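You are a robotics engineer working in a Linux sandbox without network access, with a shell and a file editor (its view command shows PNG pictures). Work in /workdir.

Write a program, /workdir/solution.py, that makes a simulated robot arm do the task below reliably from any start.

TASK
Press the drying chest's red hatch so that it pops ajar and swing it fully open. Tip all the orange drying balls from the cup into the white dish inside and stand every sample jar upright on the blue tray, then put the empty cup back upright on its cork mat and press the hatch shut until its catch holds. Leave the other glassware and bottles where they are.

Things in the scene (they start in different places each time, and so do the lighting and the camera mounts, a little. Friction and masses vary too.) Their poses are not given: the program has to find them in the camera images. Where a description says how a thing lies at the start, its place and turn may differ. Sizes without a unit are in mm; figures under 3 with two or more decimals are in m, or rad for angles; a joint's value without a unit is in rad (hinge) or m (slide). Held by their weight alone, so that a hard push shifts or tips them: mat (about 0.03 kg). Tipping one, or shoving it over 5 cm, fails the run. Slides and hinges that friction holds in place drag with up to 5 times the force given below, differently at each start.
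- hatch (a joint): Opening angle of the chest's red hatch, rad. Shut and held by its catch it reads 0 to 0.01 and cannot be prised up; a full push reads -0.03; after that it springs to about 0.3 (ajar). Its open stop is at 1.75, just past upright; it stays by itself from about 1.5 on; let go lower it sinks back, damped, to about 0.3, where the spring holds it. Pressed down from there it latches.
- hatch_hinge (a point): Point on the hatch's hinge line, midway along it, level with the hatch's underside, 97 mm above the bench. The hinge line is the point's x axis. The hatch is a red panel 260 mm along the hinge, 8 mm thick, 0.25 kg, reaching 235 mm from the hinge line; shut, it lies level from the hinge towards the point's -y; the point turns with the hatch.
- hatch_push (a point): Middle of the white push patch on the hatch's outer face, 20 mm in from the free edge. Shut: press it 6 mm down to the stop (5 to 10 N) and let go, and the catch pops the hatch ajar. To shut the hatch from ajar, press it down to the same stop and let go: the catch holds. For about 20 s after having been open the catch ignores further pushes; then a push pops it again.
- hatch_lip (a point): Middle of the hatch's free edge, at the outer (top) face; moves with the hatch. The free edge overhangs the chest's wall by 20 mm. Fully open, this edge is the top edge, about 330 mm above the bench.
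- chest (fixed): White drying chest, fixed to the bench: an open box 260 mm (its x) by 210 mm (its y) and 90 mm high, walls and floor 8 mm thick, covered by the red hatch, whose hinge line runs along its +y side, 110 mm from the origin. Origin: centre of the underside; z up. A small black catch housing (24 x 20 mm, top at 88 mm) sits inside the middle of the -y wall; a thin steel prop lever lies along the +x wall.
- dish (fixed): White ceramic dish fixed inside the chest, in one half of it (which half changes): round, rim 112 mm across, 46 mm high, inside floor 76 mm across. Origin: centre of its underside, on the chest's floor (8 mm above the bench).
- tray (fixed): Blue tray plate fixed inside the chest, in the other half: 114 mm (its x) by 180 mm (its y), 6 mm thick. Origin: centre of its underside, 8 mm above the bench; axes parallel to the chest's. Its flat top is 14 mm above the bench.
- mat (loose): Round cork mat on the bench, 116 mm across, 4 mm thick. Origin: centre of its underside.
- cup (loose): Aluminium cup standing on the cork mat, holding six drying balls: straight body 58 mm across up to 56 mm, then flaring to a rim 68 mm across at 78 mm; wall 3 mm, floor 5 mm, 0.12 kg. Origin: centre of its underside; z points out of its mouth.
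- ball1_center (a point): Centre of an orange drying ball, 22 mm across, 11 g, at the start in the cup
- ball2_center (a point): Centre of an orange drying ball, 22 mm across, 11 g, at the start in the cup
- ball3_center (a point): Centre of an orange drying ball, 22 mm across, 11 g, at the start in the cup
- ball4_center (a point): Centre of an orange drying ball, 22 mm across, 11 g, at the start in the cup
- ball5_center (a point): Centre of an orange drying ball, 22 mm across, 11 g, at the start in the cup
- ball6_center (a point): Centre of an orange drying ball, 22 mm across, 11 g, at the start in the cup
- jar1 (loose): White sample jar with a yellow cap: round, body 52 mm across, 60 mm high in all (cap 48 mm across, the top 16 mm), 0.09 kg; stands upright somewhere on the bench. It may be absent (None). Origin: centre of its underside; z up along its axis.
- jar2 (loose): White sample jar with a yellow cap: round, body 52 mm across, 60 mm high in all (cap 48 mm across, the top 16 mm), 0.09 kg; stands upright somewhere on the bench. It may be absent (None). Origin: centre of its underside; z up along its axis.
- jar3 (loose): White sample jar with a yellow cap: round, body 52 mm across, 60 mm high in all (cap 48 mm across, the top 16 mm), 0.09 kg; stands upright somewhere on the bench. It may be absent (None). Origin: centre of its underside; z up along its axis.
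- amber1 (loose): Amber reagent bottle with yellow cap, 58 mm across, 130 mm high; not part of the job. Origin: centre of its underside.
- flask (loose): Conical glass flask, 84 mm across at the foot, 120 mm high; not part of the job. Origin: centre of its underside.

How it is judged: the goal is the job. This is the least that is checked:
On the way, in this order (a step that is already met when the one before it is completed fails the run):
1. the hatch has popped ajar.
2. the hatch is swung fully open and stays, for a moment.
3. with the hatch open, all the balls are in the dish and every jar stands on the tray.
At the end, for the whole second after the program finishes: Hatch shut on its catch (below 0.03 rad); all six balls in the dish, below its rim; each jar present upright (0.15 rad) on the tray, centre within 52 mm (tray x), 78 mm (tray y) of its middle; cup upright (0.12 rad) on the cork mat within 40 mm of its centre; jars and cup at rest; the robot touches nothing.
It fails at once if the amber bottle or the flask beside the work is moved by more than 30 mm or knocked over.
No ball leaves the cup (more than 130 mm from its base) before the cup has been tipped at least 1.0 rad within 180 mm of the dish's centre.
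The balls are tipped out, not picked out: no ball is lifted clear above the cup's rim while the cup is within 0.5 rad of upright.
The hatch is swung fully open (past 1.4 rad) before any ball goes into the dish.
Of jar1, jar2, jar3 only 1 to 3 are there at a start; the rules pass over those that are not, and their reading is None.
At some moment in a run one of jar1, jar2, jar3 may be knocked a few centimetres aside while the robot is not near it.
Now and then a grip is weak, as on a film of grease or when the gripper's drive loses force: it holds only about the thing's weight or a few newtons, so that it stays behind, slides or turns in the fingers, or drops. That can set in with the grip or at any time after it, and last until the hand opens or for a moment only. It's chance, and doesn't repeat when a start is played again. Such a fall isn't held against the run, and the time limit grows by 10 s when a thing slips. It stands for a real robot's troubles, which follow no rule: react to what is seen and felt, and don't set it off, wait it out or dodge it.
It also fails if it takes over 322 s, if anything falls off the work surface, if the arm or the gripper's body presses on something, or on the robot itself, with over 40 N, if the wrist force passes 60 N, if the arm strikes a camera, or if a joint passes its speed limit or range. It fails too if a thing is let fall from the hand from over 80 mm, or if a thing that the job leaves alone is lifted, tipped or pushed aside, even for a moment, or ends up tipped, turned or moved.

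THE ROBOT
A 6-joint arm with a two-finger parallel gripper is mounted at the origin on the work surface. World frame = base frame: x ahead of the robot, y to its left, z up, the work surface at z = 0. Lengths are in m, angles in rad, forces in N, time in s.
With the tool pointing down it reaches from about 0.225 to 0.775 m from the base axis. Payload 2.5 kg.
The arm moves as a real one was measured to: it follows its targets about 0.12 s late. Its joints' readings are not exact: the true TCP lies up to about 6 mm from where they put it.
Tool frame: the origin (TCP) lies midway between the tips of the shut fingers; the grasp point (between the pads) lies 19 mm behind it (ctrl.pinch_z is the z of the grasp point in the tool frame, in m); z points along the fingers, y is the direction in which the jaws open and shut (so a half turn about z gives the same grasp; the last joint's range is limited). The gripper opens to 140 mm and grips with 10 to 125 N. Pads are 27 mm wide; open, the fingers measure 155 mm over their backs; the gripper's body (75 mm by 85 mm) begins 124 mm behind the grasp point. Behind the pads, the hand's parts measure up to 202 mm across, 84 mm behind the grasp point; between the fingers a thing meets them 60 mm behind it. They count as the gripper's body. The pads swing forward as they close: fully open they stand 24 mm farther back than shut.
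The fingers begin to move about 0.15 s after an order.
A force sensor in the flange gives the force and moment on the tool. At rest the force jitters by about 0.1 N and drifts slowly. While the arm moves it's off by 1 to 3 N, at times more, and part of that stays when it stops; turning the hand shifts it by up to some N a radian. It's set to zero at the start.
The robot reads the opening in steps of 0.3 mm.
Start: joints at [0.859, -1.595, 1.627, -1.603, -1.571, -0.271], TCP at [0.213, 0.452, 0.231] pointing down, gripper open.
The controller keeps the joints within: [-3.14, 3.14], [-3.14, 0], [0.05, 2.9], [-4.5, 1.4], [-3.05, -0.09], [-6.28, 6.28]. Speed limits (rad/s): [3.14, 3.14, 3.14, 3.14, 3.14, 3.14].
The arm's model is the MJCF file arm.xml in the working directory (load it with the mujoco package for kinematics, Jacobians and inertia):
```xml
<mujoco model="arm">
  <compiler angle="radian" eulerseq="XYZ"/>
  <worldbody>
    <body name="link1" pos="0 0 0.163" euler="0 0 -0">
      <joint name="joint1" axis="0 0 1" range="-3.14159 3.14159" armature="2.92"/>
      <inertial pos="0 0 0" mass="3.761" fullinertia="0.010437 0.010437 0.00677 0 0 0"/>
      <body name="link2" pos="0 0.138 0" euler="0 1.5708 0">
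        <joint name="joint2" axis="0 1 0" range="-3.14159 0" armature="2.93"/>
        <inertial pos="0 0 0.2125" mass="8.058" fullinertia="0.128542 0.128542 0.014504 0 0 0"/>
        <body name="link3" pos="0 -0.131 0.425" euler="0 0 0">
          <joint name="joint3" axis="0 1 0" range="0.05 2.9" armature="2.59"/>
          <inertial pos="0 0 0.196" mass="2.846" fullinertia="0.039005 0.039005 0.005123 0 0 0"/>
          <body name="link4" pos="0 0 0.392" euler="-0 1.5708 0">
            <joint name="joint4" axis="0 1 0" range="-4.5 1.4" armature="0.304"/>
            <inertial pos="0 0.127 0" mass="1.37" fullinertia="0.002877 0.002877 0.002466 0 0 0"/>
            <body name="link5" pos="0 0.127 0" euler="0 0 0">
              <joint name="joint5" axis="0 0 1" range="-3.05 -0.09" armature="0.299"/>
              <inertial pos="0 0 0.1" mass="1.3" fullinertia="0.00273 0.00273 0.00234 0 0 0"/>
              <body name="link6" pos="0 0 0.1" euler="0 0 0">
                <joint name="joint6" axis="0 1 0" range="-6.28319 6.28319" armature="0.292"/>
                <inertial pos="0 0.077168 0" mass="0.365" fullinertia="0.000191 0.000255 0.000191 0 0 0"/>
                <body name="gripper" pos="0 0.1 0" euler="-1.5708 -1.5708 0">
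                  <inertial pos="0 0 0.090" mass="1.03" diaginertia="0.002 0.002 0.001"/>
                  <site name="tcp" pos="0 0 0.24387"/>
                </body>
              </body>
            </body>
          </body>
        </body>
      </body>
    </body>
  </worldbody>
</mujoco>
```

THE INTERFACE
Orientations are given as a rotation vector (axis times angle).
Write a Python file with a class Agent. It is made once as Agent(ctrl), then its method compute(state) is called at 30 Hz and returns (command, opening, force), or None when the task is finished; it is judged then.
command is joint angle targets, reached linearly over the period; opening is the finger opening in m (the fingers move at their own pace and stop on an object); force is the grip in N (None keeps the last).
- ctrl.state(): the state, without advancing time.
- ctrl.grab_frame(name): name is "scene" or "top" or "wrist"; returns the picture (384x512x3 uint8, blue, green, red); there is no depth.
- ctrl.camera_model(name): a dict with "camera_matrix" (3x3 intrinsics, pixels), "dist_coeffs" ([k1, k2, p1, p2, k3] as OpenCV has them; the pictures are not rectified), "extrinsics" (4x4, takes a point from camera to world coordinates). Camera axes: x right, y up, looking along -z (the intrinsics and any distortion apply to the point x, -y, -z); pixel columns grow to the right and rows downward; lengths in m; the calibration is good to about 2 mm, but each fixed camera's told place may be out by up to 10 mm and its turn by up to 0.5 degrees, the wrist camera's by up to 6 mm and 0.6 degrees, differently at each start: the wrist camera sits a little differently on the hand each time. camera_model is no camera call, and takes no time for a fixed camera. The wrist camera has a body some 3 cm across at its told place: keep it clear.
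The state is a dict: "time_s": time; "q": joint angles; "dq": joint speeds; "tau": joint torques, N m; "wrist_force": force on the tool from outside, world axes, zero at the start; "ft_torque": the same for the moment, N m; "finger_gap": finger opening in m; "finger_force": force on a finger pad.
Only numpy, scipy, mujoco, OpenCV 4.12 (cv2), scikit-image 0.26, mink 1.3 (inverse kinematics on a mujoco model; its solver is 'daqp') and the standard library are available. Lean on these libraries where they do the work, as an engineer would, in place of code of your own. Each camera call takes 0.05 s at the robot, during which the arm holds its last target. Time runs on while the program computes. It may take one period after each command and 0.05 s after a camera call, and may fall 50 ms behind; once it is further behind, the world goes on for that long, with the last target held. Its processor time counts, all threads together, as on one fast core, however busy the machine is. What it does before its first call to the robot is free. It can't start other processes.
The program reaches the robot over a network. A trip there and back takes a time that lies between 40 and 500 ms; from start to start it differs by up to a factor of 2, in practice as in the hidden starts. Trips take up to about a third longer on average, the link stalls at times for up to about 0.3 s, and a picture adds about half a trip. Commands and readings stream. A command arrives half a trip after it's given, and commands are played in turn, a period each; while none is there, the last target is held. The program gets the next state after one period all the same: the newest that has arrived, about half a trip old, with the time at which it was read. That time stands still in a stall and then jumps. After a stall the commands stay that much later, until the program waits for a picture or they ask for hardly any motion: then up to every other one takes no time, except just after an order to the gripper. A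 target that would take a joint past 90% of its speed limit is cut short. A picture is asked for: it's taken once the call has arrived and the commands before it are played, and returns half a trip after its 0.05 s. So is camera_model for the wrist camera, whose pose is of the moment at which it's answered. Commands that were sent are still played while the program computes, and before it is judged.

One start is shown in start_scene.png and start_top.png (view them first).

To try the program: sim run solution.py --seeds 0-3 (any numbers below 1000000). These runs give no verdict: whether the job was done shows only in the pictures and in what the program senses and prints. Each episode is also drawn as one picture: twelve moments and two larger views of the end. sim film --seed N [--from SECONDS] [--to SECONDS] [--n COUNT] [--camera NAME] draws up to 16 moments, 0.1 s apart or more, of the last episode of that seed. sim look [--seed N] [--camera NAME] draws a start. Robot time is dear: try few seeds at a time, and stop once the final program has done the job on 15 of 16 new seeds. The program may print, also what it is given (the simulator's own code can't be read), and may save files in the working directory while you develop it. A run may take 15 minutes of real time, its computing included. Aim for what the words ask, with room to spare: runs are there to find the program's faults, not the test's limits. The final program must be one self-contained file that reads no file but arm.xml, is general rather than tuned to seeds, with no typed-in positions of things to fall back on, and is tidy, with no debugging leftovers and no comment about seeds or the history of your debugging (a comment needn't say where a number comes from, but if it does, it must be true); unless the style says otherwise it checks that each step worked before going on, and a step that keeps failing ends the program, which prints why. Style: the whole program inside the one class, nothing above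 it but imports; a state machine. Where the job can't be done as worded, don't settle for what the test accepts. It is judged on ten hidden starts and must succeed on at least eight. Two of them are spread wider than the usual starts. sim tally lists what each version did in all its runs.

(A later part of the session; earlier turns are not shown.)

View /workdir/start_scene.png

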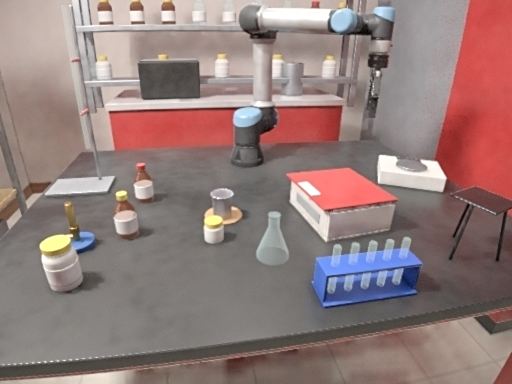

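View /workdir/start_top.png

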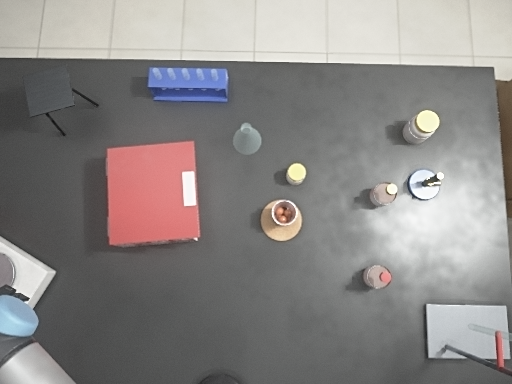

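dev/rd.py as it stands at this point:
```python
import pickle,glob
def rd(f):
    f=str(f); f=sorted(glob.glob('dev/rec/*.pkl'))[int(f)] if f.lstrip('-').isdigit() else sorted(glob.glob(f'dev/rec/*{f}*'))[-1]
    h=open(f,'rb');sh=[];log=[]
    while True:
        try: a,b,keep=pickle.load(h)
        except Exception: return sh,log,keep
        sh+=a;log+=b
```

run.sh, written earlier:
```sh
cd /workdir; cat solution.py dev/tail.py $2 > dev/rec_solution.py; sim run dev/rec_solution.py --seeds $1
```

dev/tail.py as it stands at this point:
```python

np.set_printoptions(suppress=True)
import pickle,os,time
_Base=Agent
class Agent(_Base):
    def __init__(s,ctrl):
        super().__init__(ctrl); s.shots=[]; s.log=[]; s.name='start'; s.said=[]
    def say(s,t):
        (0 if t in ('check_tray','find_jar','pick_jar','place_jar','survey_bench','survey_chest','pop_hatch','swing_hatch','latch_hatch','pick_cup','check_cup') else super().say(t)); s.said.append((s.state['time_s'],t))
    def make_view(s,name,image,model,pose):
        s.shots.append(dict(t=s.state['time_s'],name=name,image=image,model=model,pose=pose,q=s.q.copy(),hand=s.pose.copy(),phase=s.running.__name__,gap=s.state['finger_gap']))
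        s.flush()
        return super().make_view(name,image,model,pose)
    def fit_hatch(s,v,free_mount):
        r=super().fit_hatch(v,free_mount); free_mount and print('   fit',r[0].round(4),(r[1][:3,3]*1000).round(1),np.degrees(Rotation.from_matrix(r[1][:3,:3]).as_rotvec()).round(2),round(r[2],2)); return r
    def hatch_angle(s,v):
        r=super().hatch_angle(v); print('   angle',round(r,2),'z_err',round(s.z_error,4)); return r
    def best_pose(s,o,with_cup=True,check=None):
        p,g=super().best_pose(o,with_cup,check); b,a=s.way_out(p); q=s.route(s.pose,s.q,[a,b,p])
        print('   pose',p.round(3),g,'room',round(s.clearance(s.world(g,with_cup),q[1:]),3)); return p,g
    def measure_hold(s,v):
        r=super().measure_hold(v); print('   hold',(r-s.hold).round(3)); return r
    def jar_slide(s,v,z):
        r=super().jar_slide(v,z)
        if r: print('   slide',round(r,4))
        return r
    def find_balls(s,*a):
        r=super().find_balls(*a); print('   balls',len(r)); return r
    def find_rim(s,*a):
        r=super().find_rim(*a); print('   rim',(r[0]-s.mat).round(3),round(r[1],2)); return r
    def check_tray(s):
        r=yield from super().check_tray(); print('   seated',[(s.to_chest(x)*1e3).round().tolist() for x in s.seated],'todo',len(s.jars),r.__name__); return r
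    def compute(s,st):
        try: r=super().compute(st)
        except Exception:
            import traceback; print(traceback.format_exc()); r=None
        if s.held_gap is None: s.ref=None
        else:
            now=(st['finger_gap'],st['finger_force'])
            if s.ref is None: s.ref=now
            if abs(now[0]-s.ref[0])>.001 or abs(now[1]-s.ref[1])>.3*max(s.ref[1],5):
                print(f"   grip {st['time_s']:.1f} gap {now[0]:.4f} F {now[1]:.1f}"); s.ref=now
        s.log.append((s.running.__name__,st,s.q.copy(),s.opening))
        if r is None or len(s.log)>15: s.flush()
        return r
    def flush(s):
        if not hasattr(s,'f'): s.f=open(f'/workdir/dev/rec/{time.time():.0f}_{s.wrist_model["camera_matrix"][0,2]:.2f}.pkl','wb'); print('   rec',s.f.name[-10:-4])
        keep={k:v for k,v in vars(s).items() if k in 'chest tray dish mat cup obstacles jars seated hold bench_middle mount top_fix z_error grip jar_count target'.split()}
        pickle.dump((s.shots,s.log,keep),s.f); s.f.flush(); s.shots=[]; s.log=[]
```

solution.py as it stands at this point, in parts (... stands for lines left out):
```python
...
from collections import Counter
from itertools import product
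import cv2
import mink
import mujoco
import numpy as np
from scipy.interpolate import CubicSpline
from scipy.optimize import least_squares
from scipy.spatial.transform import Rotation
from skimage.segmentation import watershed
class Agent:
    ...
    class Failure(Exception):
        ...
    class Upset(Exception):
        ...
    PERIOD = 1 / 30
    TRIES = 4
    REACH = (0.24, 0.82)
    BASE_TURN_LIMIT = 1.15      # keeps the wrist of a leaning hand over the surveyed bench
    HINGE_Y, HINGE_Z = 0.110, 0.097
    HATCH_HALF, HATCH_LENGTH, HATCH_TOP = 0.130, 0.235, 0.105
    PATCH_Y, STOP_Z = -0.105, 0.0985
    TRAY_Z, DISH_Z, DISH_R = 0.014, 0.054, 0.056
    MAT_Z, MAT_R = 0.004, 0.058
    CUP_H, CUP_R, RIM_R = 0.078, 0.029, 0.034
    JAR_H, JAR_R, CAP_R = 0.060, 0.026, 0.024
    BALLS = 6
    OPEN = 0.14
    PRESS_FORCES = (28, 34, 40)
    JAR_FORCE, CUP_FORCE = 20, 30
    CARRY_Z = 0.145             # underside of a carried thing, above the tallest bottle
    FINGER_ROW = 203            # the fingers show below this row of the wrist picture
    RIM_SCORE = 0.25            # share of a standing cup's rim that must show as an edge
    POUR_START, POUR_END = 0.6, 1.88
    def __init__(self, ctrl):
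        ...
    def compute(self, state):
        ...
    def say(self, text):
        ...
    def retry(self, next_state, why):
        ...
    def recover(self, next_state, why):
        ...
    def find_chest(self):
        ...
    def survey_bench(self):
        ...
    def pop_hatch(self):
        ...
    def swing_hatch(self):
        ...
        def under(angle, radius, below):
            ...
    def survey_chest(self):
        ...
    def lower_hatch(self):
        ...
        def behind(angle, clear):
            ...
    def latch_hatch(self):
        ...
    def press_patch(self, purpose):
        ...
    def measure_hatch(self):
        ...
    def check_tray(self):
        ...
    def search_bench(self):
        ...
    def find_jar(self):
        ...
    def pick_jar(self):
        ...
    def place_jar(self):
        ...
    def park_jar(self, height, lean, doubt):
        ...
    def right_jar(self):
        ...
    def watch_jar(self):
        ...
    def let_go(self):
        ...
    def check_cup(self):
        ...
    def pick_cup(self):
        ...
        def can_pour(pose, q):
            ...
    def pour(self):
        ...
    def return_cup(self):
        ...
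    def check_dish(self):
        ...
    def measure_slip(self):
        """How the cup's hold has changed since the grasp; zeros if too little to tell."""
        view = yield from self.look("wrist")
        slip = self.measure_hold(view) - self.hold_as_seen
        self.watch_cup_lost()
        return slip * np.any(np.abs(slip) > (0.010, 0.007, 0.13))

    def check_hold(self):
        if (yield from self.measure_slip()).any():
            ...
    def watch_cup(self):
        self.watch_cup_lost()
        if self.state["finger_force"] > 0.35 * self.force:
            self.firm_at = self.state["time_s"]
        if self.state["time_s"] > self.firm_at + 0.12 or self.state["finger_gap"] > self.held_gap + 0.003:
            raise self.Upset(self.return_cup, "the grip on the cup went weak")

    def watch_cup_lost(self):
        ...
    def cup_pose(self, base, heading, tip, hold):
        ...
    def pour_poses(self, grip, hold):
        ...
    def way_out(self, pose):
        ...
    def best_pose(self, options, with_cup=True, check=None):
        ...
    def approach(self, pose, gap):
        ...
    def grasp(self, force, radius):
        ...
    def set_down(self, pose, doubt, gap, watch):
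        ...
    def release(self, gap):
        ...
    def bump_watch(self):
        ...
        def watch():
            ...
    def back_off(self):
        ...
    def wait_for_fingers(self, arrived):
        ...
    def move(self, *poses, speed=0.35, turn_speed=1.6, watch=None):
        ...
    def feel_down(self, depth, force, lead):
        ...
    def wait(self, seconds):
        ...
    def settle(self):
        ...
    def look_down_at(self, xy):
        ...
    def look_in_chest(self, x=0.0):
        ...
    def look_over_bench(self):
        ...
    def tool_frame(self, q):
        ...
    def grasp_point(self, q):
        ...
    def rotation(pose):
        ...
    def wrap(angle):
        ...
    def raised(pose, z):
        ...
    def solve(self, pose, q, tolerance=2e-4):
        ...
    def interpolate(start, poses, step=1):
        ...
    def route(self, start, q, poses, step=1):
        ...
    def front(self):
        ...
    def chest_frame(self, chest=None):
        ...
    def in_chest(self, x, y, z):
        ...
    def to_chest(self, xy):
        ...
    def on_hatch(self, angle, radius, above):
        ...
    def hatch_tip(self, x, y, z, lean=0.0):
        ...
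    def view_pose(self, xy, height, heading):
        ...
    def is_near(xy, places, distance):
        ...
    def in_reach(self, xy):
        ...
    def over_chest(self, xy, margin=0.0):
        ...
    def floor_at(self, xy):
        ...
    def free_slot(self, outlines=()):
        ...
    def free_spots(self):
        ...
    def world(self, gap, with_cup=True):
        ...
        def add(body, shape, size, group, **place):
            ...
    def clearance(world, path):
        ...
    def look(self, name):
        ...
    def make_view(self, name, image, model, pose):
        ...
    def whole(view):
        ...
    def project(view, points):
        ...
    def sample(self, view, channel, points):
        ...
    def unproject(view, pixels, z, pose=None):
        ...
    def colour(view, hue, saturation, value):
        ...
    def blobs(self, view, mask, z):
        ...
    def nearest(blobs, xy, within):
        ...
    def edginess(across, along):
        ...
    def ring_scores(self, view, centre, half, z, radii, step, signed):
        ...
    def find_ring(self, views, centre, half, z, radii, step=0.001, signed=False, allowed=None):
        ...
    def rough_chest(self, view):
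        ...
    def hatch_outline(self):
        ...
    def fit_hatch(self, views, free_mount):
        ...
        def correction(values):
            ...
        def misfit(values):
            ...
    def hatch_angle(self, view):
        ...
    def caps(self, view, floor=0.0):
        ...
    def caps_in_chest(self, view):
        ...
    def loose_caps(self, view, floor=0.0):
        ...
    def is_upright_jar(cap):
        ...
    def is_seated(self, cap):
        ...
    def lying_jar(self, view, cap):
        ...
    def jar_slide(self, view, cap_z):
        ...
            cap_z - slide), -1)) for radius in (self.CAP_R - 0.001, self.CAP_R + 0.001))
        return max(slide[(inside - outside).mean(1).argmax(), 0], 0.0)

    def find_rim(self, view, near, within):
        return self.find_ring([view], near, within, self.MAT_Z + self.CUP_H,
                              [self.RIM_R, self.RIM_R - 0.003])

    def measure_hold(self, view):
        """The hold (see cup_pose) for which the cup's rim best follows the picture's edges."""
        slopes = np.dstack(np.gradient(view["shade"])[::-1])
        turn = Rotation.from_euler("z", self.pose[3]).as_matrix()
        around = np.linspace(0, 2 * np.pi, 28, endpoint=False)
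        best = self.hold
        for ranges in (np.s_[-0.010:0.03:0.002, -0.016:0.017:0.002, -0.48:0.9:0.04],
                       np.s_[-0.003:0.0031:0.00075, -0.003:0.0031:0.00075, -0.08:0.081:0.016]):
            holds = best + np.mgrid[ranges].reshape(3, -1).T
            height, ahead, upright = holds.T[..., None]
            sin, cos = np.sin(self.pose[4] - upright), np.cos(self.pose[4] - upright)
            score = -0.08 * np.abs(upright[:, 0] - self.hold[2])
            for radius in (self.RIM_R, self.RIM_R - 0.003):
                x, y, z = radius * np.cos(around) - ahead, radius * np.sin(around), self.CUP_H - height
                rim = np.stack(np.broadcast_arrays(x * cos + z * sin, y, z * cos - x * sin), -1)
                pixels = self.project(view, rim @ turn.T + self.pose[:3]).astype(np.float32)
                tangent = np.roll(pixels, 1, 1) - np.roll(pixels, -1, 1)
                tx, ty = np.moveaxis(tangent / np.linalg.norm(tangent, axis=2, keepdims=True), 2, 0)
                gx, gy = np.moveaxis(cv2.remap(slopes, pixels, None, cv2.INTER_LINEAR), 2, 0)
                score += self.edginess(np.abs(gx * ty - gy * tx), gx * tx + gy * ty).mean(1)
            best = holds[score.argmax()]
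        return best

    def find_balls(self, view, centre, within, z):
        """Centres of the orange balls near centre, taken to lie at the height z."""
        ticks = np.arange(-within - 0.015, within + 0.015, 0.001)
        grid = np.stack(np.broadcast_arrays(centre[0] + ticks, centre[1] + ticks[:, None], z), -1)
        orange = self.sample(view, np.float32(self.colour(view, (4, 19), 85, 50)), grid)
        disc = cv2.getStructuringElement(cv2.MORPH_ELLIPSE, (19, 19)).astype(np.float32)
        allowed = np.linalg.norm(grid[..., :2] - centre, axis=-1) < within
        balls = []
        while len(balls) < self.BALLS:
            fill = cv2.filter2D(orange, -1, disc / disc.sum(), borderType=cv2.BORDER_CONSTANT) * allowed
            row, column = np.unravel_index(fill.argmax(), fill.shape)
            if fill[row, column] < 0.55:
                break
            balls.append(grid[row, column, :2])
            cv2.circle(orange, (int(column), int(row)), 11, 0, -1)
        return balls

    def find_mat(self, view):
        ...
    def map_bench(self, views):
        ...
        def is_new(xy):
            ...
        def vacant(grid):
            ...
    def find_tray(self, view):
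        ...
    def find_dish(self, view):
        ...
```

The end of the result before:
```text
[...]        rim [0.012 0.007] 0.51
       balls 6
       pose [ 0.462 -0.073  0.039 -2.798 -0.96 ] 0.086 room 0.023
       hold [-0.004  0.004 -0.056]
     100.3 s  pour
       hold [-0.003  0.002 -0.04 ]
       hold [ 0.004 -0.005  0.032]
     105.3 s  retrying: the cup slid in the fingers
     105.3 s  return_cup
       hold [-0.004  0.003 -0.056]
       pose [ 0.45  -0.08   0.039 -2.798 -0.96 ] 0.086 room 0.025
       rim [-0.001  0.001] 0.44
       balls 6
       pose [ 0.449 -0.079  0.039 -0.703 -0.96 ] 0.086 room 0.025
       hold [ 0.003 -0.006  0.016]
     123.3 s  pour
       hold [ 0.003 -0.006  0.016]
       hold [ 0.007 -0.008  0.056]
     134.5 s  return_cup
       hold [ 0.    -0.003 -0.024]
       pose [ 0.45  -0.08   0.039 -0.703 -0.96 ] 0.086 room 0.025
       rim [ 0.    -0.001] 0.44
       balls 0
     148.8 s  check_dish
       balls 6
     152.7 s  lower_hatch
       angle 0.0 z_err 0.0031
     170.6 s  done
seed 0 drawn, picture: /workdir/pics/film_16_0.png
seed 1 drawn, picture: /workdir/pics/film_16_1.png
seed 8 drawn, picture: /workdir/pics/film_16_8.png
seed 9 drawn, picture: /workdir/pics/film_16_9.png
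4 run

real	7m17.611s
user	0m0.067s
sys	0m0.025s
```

```bash
cd /workdir; sed -i 's/{s.wrist_model\["camera_matrix"\]\[0,2\]:.2f}/{abs(s.mount[0,3]*1e3+s.mount[1,3]*1e4)%90+10:.3f}/' dev/tail.py; ls -l dev/rec | tail -5; python - <<'E'
import sys;sys.path.insert(0,'dev')
from rd import rd
for i in range(-4,0):
    sh,log,k=rd(i); print(i,k['chest'],log[-1][1]['time_s'])
    if abs(k['chest'][0]-.5619)<.001:
        for a,b in((41.5,43.2),(119.8,122)):
            print([(round(l[1]['time_s'],2),round(l[1]['finger_gap'],4),round(l[1]['finger_force'],1)) for l in log if a<l[1]['time_s']<b][::2])
E
```

```text
-rw-r--r-- 1 agent agent 13980566 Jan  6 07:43 1799221393_0.5617.pkl
-rw-r--r-- 1 agent agent 19093846 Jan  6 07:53 1799222001_0.5347.pkl
-rw-r--r-- 1 agent agent 18486844 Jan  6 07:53 1799222011_0.5774.pkl
-rw-r--r-- 1 agent agent 25039306 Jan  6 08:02 1799222140_250.86.pkl
-rw-r--r-- 1 agent agent 24255907 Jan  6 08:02 1799222142_250.86.pkl
-4 [0.53469606 0.17601027 0.02154143] 140.7667
-3 [ 0.57744362  0.19077914 -0.12754742] 138.7833
-2 [ 0.56189407  0.1776506  -0.14866904] 40.7417
[]
[]
-1 [0.54911252 0.21385437 0.08085748] 7.0167
```

```bash
cd /workdir; rm dev/rec/*250.86*; python - <<'E'
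s=open('solution.py').read()
def between(a,b,new):
    global s
    i=s.index(a); j=s.index(b,i); s=s[:i]+new+s[j:]
def rep(a,b):
    global s
    assert a in s,a
    s=s.replace(a,b)
between("    def measure_hold","    def find_balls",'''    def rim_pixels(self, view, holds, radius):
        """Where a circle on the held cup's rim shows, for each of the holds (see cup_pose)."""
        height, ahead, upright = holds.T[..., None]
        sin, cos = np.sin(self.pose[4] - upright), np.cos(self.pose[4] - upright)
        around = np.linspace(0, 2 * np.pi, 28, endpoint=False)
        x, y, z = radius * np.cos(around) - ahead, radius * np.sin(around), self.CUP_H - height
        rim = np.stack(np.broadcast_arrays(x * cos + z * sin, y, z * cos - x * sin), -1)
        turn = Rotation.from_euler("z", self.pose[3]).as_matrix()
        return self.project(view, rim @ turn.T + self.pose[:3]).astype(np.float32)

    def measure_hold(self, view):
        """The hold for which the cup's rim best follows the picture's edges."""
        slopes = np.dstack(np.gradient(view["shade"])[::-1])
        best = self.hold
        for ranges in (np.s_[-0.010:0.03:0.002, -0.016:0.017:0.002, -0.48:0.9:0.04],
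                       np.s_[-0.003:0.0031:0.00075, -0.003:0.0031:0.00075, -0.08:0.081:0.016]):
            holds = best + np.mgrid[ranges].reshape(3, -1).T
            score = -0.08 * np.abs(holds[:, 2] - self.hold[2])
            for radius in (self.RIM_R, self.RIM_R - 0.003):
                pixels = self.rim_pixels(view, holds, radius)
                tangent = np.roll(pixels, 1, 1) - np.roll(pixels, -1, 1)
                tx, ty = np.moveaxis(tangent / np.linalg.norm(tangent, axis=2, keepdims=True), 2, 0)
                gx, gy = np.moveaxis(cv2.remap(slopes, pixels, None, cv2.INTER_LINEAR), 2, 0)
                score += self.edginess(np.abs(gx * ty - gy * tx), gx * tx + gy * ty).mean(1)
            best = holds[score.argmax()]
        return best

''')
rep('''        slip = self.measure_hold(view) - self.hold_as_seen
        self.watch_cup_lost()
        return slip * np.any(np.abs(slip) > (0.007, 0.007, 0.13))
'''.replace("(0.007, 0.007","(0.010, 0.007"),'''        self.watch_cup_lost()
        hold = self.measure_hold(view)
        before, now = self.rim_pixels(view, np.array([self.hold_as_seen, hold]), self.RIM_R)
        return (hold - self.hold_as_seen) * (np.linalg.norm(now - before, axis=1).mean() > 7)
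''')
open('solution.py','w').write(s)
s=open('dev/tail.py').read()
s=s.replace('''{abs(s.mount[0,3]*1e3+s.mount[1,3]*1e4)%90+10:.3f}''','''r{os.urandom(3).hex()[:5]}''')
s=s.replace('''        r=super().measure_hold(v); print('   hold',(r-s.hold).round(3)); return r''','''        r=super().measure_hold(v); d=0
        if s.hold_as_seen is not None:
            a,b=s.rim_pixels(v,np.array([s.hold_as_seen,r]),.034); d=np.linalg.norm(a-b,axis=1).mean()
        print('   hold',(r-s.hold).round(3),round(float(d),1),'px'); return r
    def release(s,gap):
        if s.running.__name__ in('pick_jar','pick_cup','right_jar'): print('   bad grip',s.state['finger_gap'],s.state['finger_force'])
        yield from super().release(gap)''')
open('dev/tail.py','w').write(s)
E
cat > dev/x_drop.py <<'E'
_B2=Agent
class Agent(_B2):
    """test only: lets the first jar go while it is tilted and moving, so that it falls over"""
    done=False
    def place_jar(s):
        if s.done: return (yield from super().place_jar())
        s.done=True
        yield from s.move(s.raised(s.pose,.19))
        inside=s.chest[2]>0
        xy=s.in_chest(s.to_chest(s.tray)[0],-.01,0)[:2] if inside else s.free_spots()[0]
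        yield from s.move(np.r_[xy,.19,s.front,.9])
        yield from s.move(np.r_[xy,.115 if inside else .06,s.front,.9],speed=.1); yield from s.wait(.5)
        s.opening=.09; yield from s.wait(.8)
        raise s.Upset(s.let_go,'test drop')
    def check_cup(s):
        return None
        yield
E
time bash dev/run.sh 7,8,16,20 dev/x_drop.py
```

```text
seed 7: ran (108.01 s, 0.82 s of it while the program computed)
  peaks (forces smoothed over 0.04 s; joint_speed as a share of its limit): {'wrist_N': 32.65, 'joint_speed': 0.53}
  printed:
       rec r3d990
       fit [ 0.5617  0.212  -0.0883] [ 2.   0.2 -3.6] [ 0.41  0.28 -0.65] 1.0
       angle 0.29 z_err 0.0031
       seated [] todo 0 find_jar
       pose [ 0.476 -0.256  0.032 -1.659  0.   ] 0.08 room 0.025
       grip 46.0 gap 0.0533 F 0.0
       grip 46.0 gap 0.0607 F 0.0
       grip 46.1 gap 0.0692 F 0.0
       grip 46.1 gap 0.0795 F 0.0
       grip 46.1 gap 0.0859 F 0.0
       grip 46.2 gap 0.0896 F 0.0
      46.5 s  retrying: test drop
      46.5 s  let_go
       seated [] todo 0 search_bench
      51.7 s  search_bench
       seated [] todo 0 find_jar
      63.4 s  right_jar
       pose [ 0.425 -0.324  0.032  1.463 -0.6  ] 0.08 room 0.006
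       pose [ 0.432 -0.287  0.031  0.341  0.971] 0.08 room 0.025
       bad grip 0.05035 21.356945484731114
      79.4 s  retrying: a jar had fallen over
       pose [ 0.424 -0.289  0.032 -1.659  0.   ] 0.08 room 0.025
       seated [[-61.0, 61.0]] todo 0 search_bench
      97.8 s  search_bench
       seated [[-61.0, 61.0]] todo 0 check_cup
     106.6 s  done
seed 8: ran (120.89 s, 0.94 s of it while the program computed)
  peaks (forces smoothed over 0.04 s; joint_speed as a share of its limit): {'wrist_N': 32.71, 'joint_speed': 0.55}
  printed:
       rec r98fd6
       fit [0.5467 0.2168 0.0837] [ 1.4  3.  -3.5] [0.02 0.19 0.14] 1.0
       angle 0.29 z_err 0.0031
       seated [] todo 0 find_jar
       pose [ 0.707 -0.11   0.032 -1.487  0.   ] 0.08 room 0.024
       grip 48.7 gap 0.0583 F 0.0
       grip 48.7 gap 0.0665 F 0.0
       grip 48.7 gap 0.0686 F 0.0
       grip 48.7 gap 0.0769 F 0.0
       grip 48.8 gap 0.0853 F 0.0
       grip 48.8 gap 0.0898 F 0.0
      49.1 s  retrying: test drop
      49.1 s  let_go
       seated [] todo 0 find_jar
      54.4 s  right_jar
       pose [ 0.486  0.156  0.046 -4.627  0.   ] 0.064 room 0.002
       pose [ 0.418 -0.304  0.031 -1.487  0.   ] 0.08 room 0.025
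       bad grip 0.05035 20.40206477511674
      71.5 s  retrying: a jar had fallen over
      72.9 s  right_jar
       pose [ 0.417 -0.305  0.032 -1.49  -0.6  ] 0.08 room 0.02
       pose [ 0.418 -0.094  0.031 -3.987  0.971] 0.08 room 0.025
       bad grip 0.05035 21.78597640770022
      89.5 s  retrying: a jar had fallen over
       pose [ 0.422 -0.099  0.032 -1.487  0.   ] 0.08 room 0.025
       seated [[-62.0, 61.0]] todo 0 search_bench
     109.7 s  search_bench
       seated [[-62.0, 61.0]] todo 0 check_cup
     119.4 s  done
seed 16: ran (76.35 s, 0.51 s of it while the program computed)
  peaks (forces smoothed over 0.04 s; joint_speed as a share of its limit): {'wrist_N': 32.71, 'joint_speed': 0.53}
  printed:
       rec ree937
       fit [ 0.5586  0.1866 -0.0476] [ 0.   4.9 -4.5] [0.11 0.08 0.04] 1.0
       angle 0.29 z_err 0.0031
       seated [] todo 0 find_jar
       seated [] todo 0 search_bench
      38.6 s  search_bench
      47.9 s  retrying: a jar is nowhere to be seen
       seated [] todo 0 search_bench
      47.9 s  search_bench
      56.9 s  retrying: a jar is nowhere to be seen
       seated [] todo 0 search_bench
      56.9 s  search_bench
      65.9 s  retrying: a jar is nowhere to be seen
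       seated [] todo 0 search_bench
      65.9 s  search_bench
      74.9 s  giving up: a jar is nowhere to be seen
seed 20: ran (117.82 s, 0.94 s of it while the program computed)
  peaks (forces smoothed over 0.04 s; joint_speed as a share of its limit): {'wrist_N': 33.47, 'joint_speed': 0.54}
  printed:
       rec reb688
       fit [0.5442 0.1882 0.0058] [-1.4  0.7 -4.7] [ 0.33 -0.2  -0.24] 1.0
       angle 0.29 z_err 0.003
       seated [] todo 0 find_jar
       pose [ 0.425 -0.247  0.032 -1.565  0.   ] 0.08 room 0.025
       grip 45.9 gap 0.0564 F 0.0
       grip 45.9 gap 0.0647 F 0.0
       grip 45.9 gap 0.0750 F 0.0
       grip 46.0 gap 0.0853 F 0.0
       grip 46.0 gap 0.0896 F 0.0
      46.4 s  retrying: test drop
      46.4 s  let_go
       seated [] todo 0 find_jar
      51.2 s  right_jar
       pose [0.607 0.143 0.046 1.575 0.   ] 0.064 room 0.006
       pose [ 0.382 -0.261  0.031 -1.565  0.   ] 0.08 room 0.025
       bad grip 0.050615 23.372623985633254
      70.8 s  retrying: a jar had fallen over
      72.2 s  right_jar
       pose [ 0.382 -0.262  0.032 -4.704  0.785] 0.08 room 0.025
       pose [ 0.382 -0.261  0.031 -1.565 -0.786] 0.08 room 0.025
       bad grip 0.050085 22.916275619063526
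      90.2 s  retrying: a jar had fallen over
       pose [ 0.382 -0.267  0.032 -1.565  0.   ] 0.08 room 0.025
       grip 98.1 gap 0.0509 F 9.3
       grip 98.2 gap 0.0498 F 27.7
       seated [[61.0, 59.0]] todo 0 search_bench
     107.5 s  search_bench
       seated [[61.0, 59.0]] todo 0 check_cup
     116.4 s  done
seed 7 drawn, picture: /workdir/pics/film_20_7.png
seed 8 drawn, picture: /workdir/pics/film_20_8.png
seed 16 drawn, picture: /workdir/pics/film_20_16.png
seed 20 drawn, picture: /workdir/pics/film_20_20.png
4 run

real	4m49.699s
user	0m0.058s
sys	0m0.015s
```

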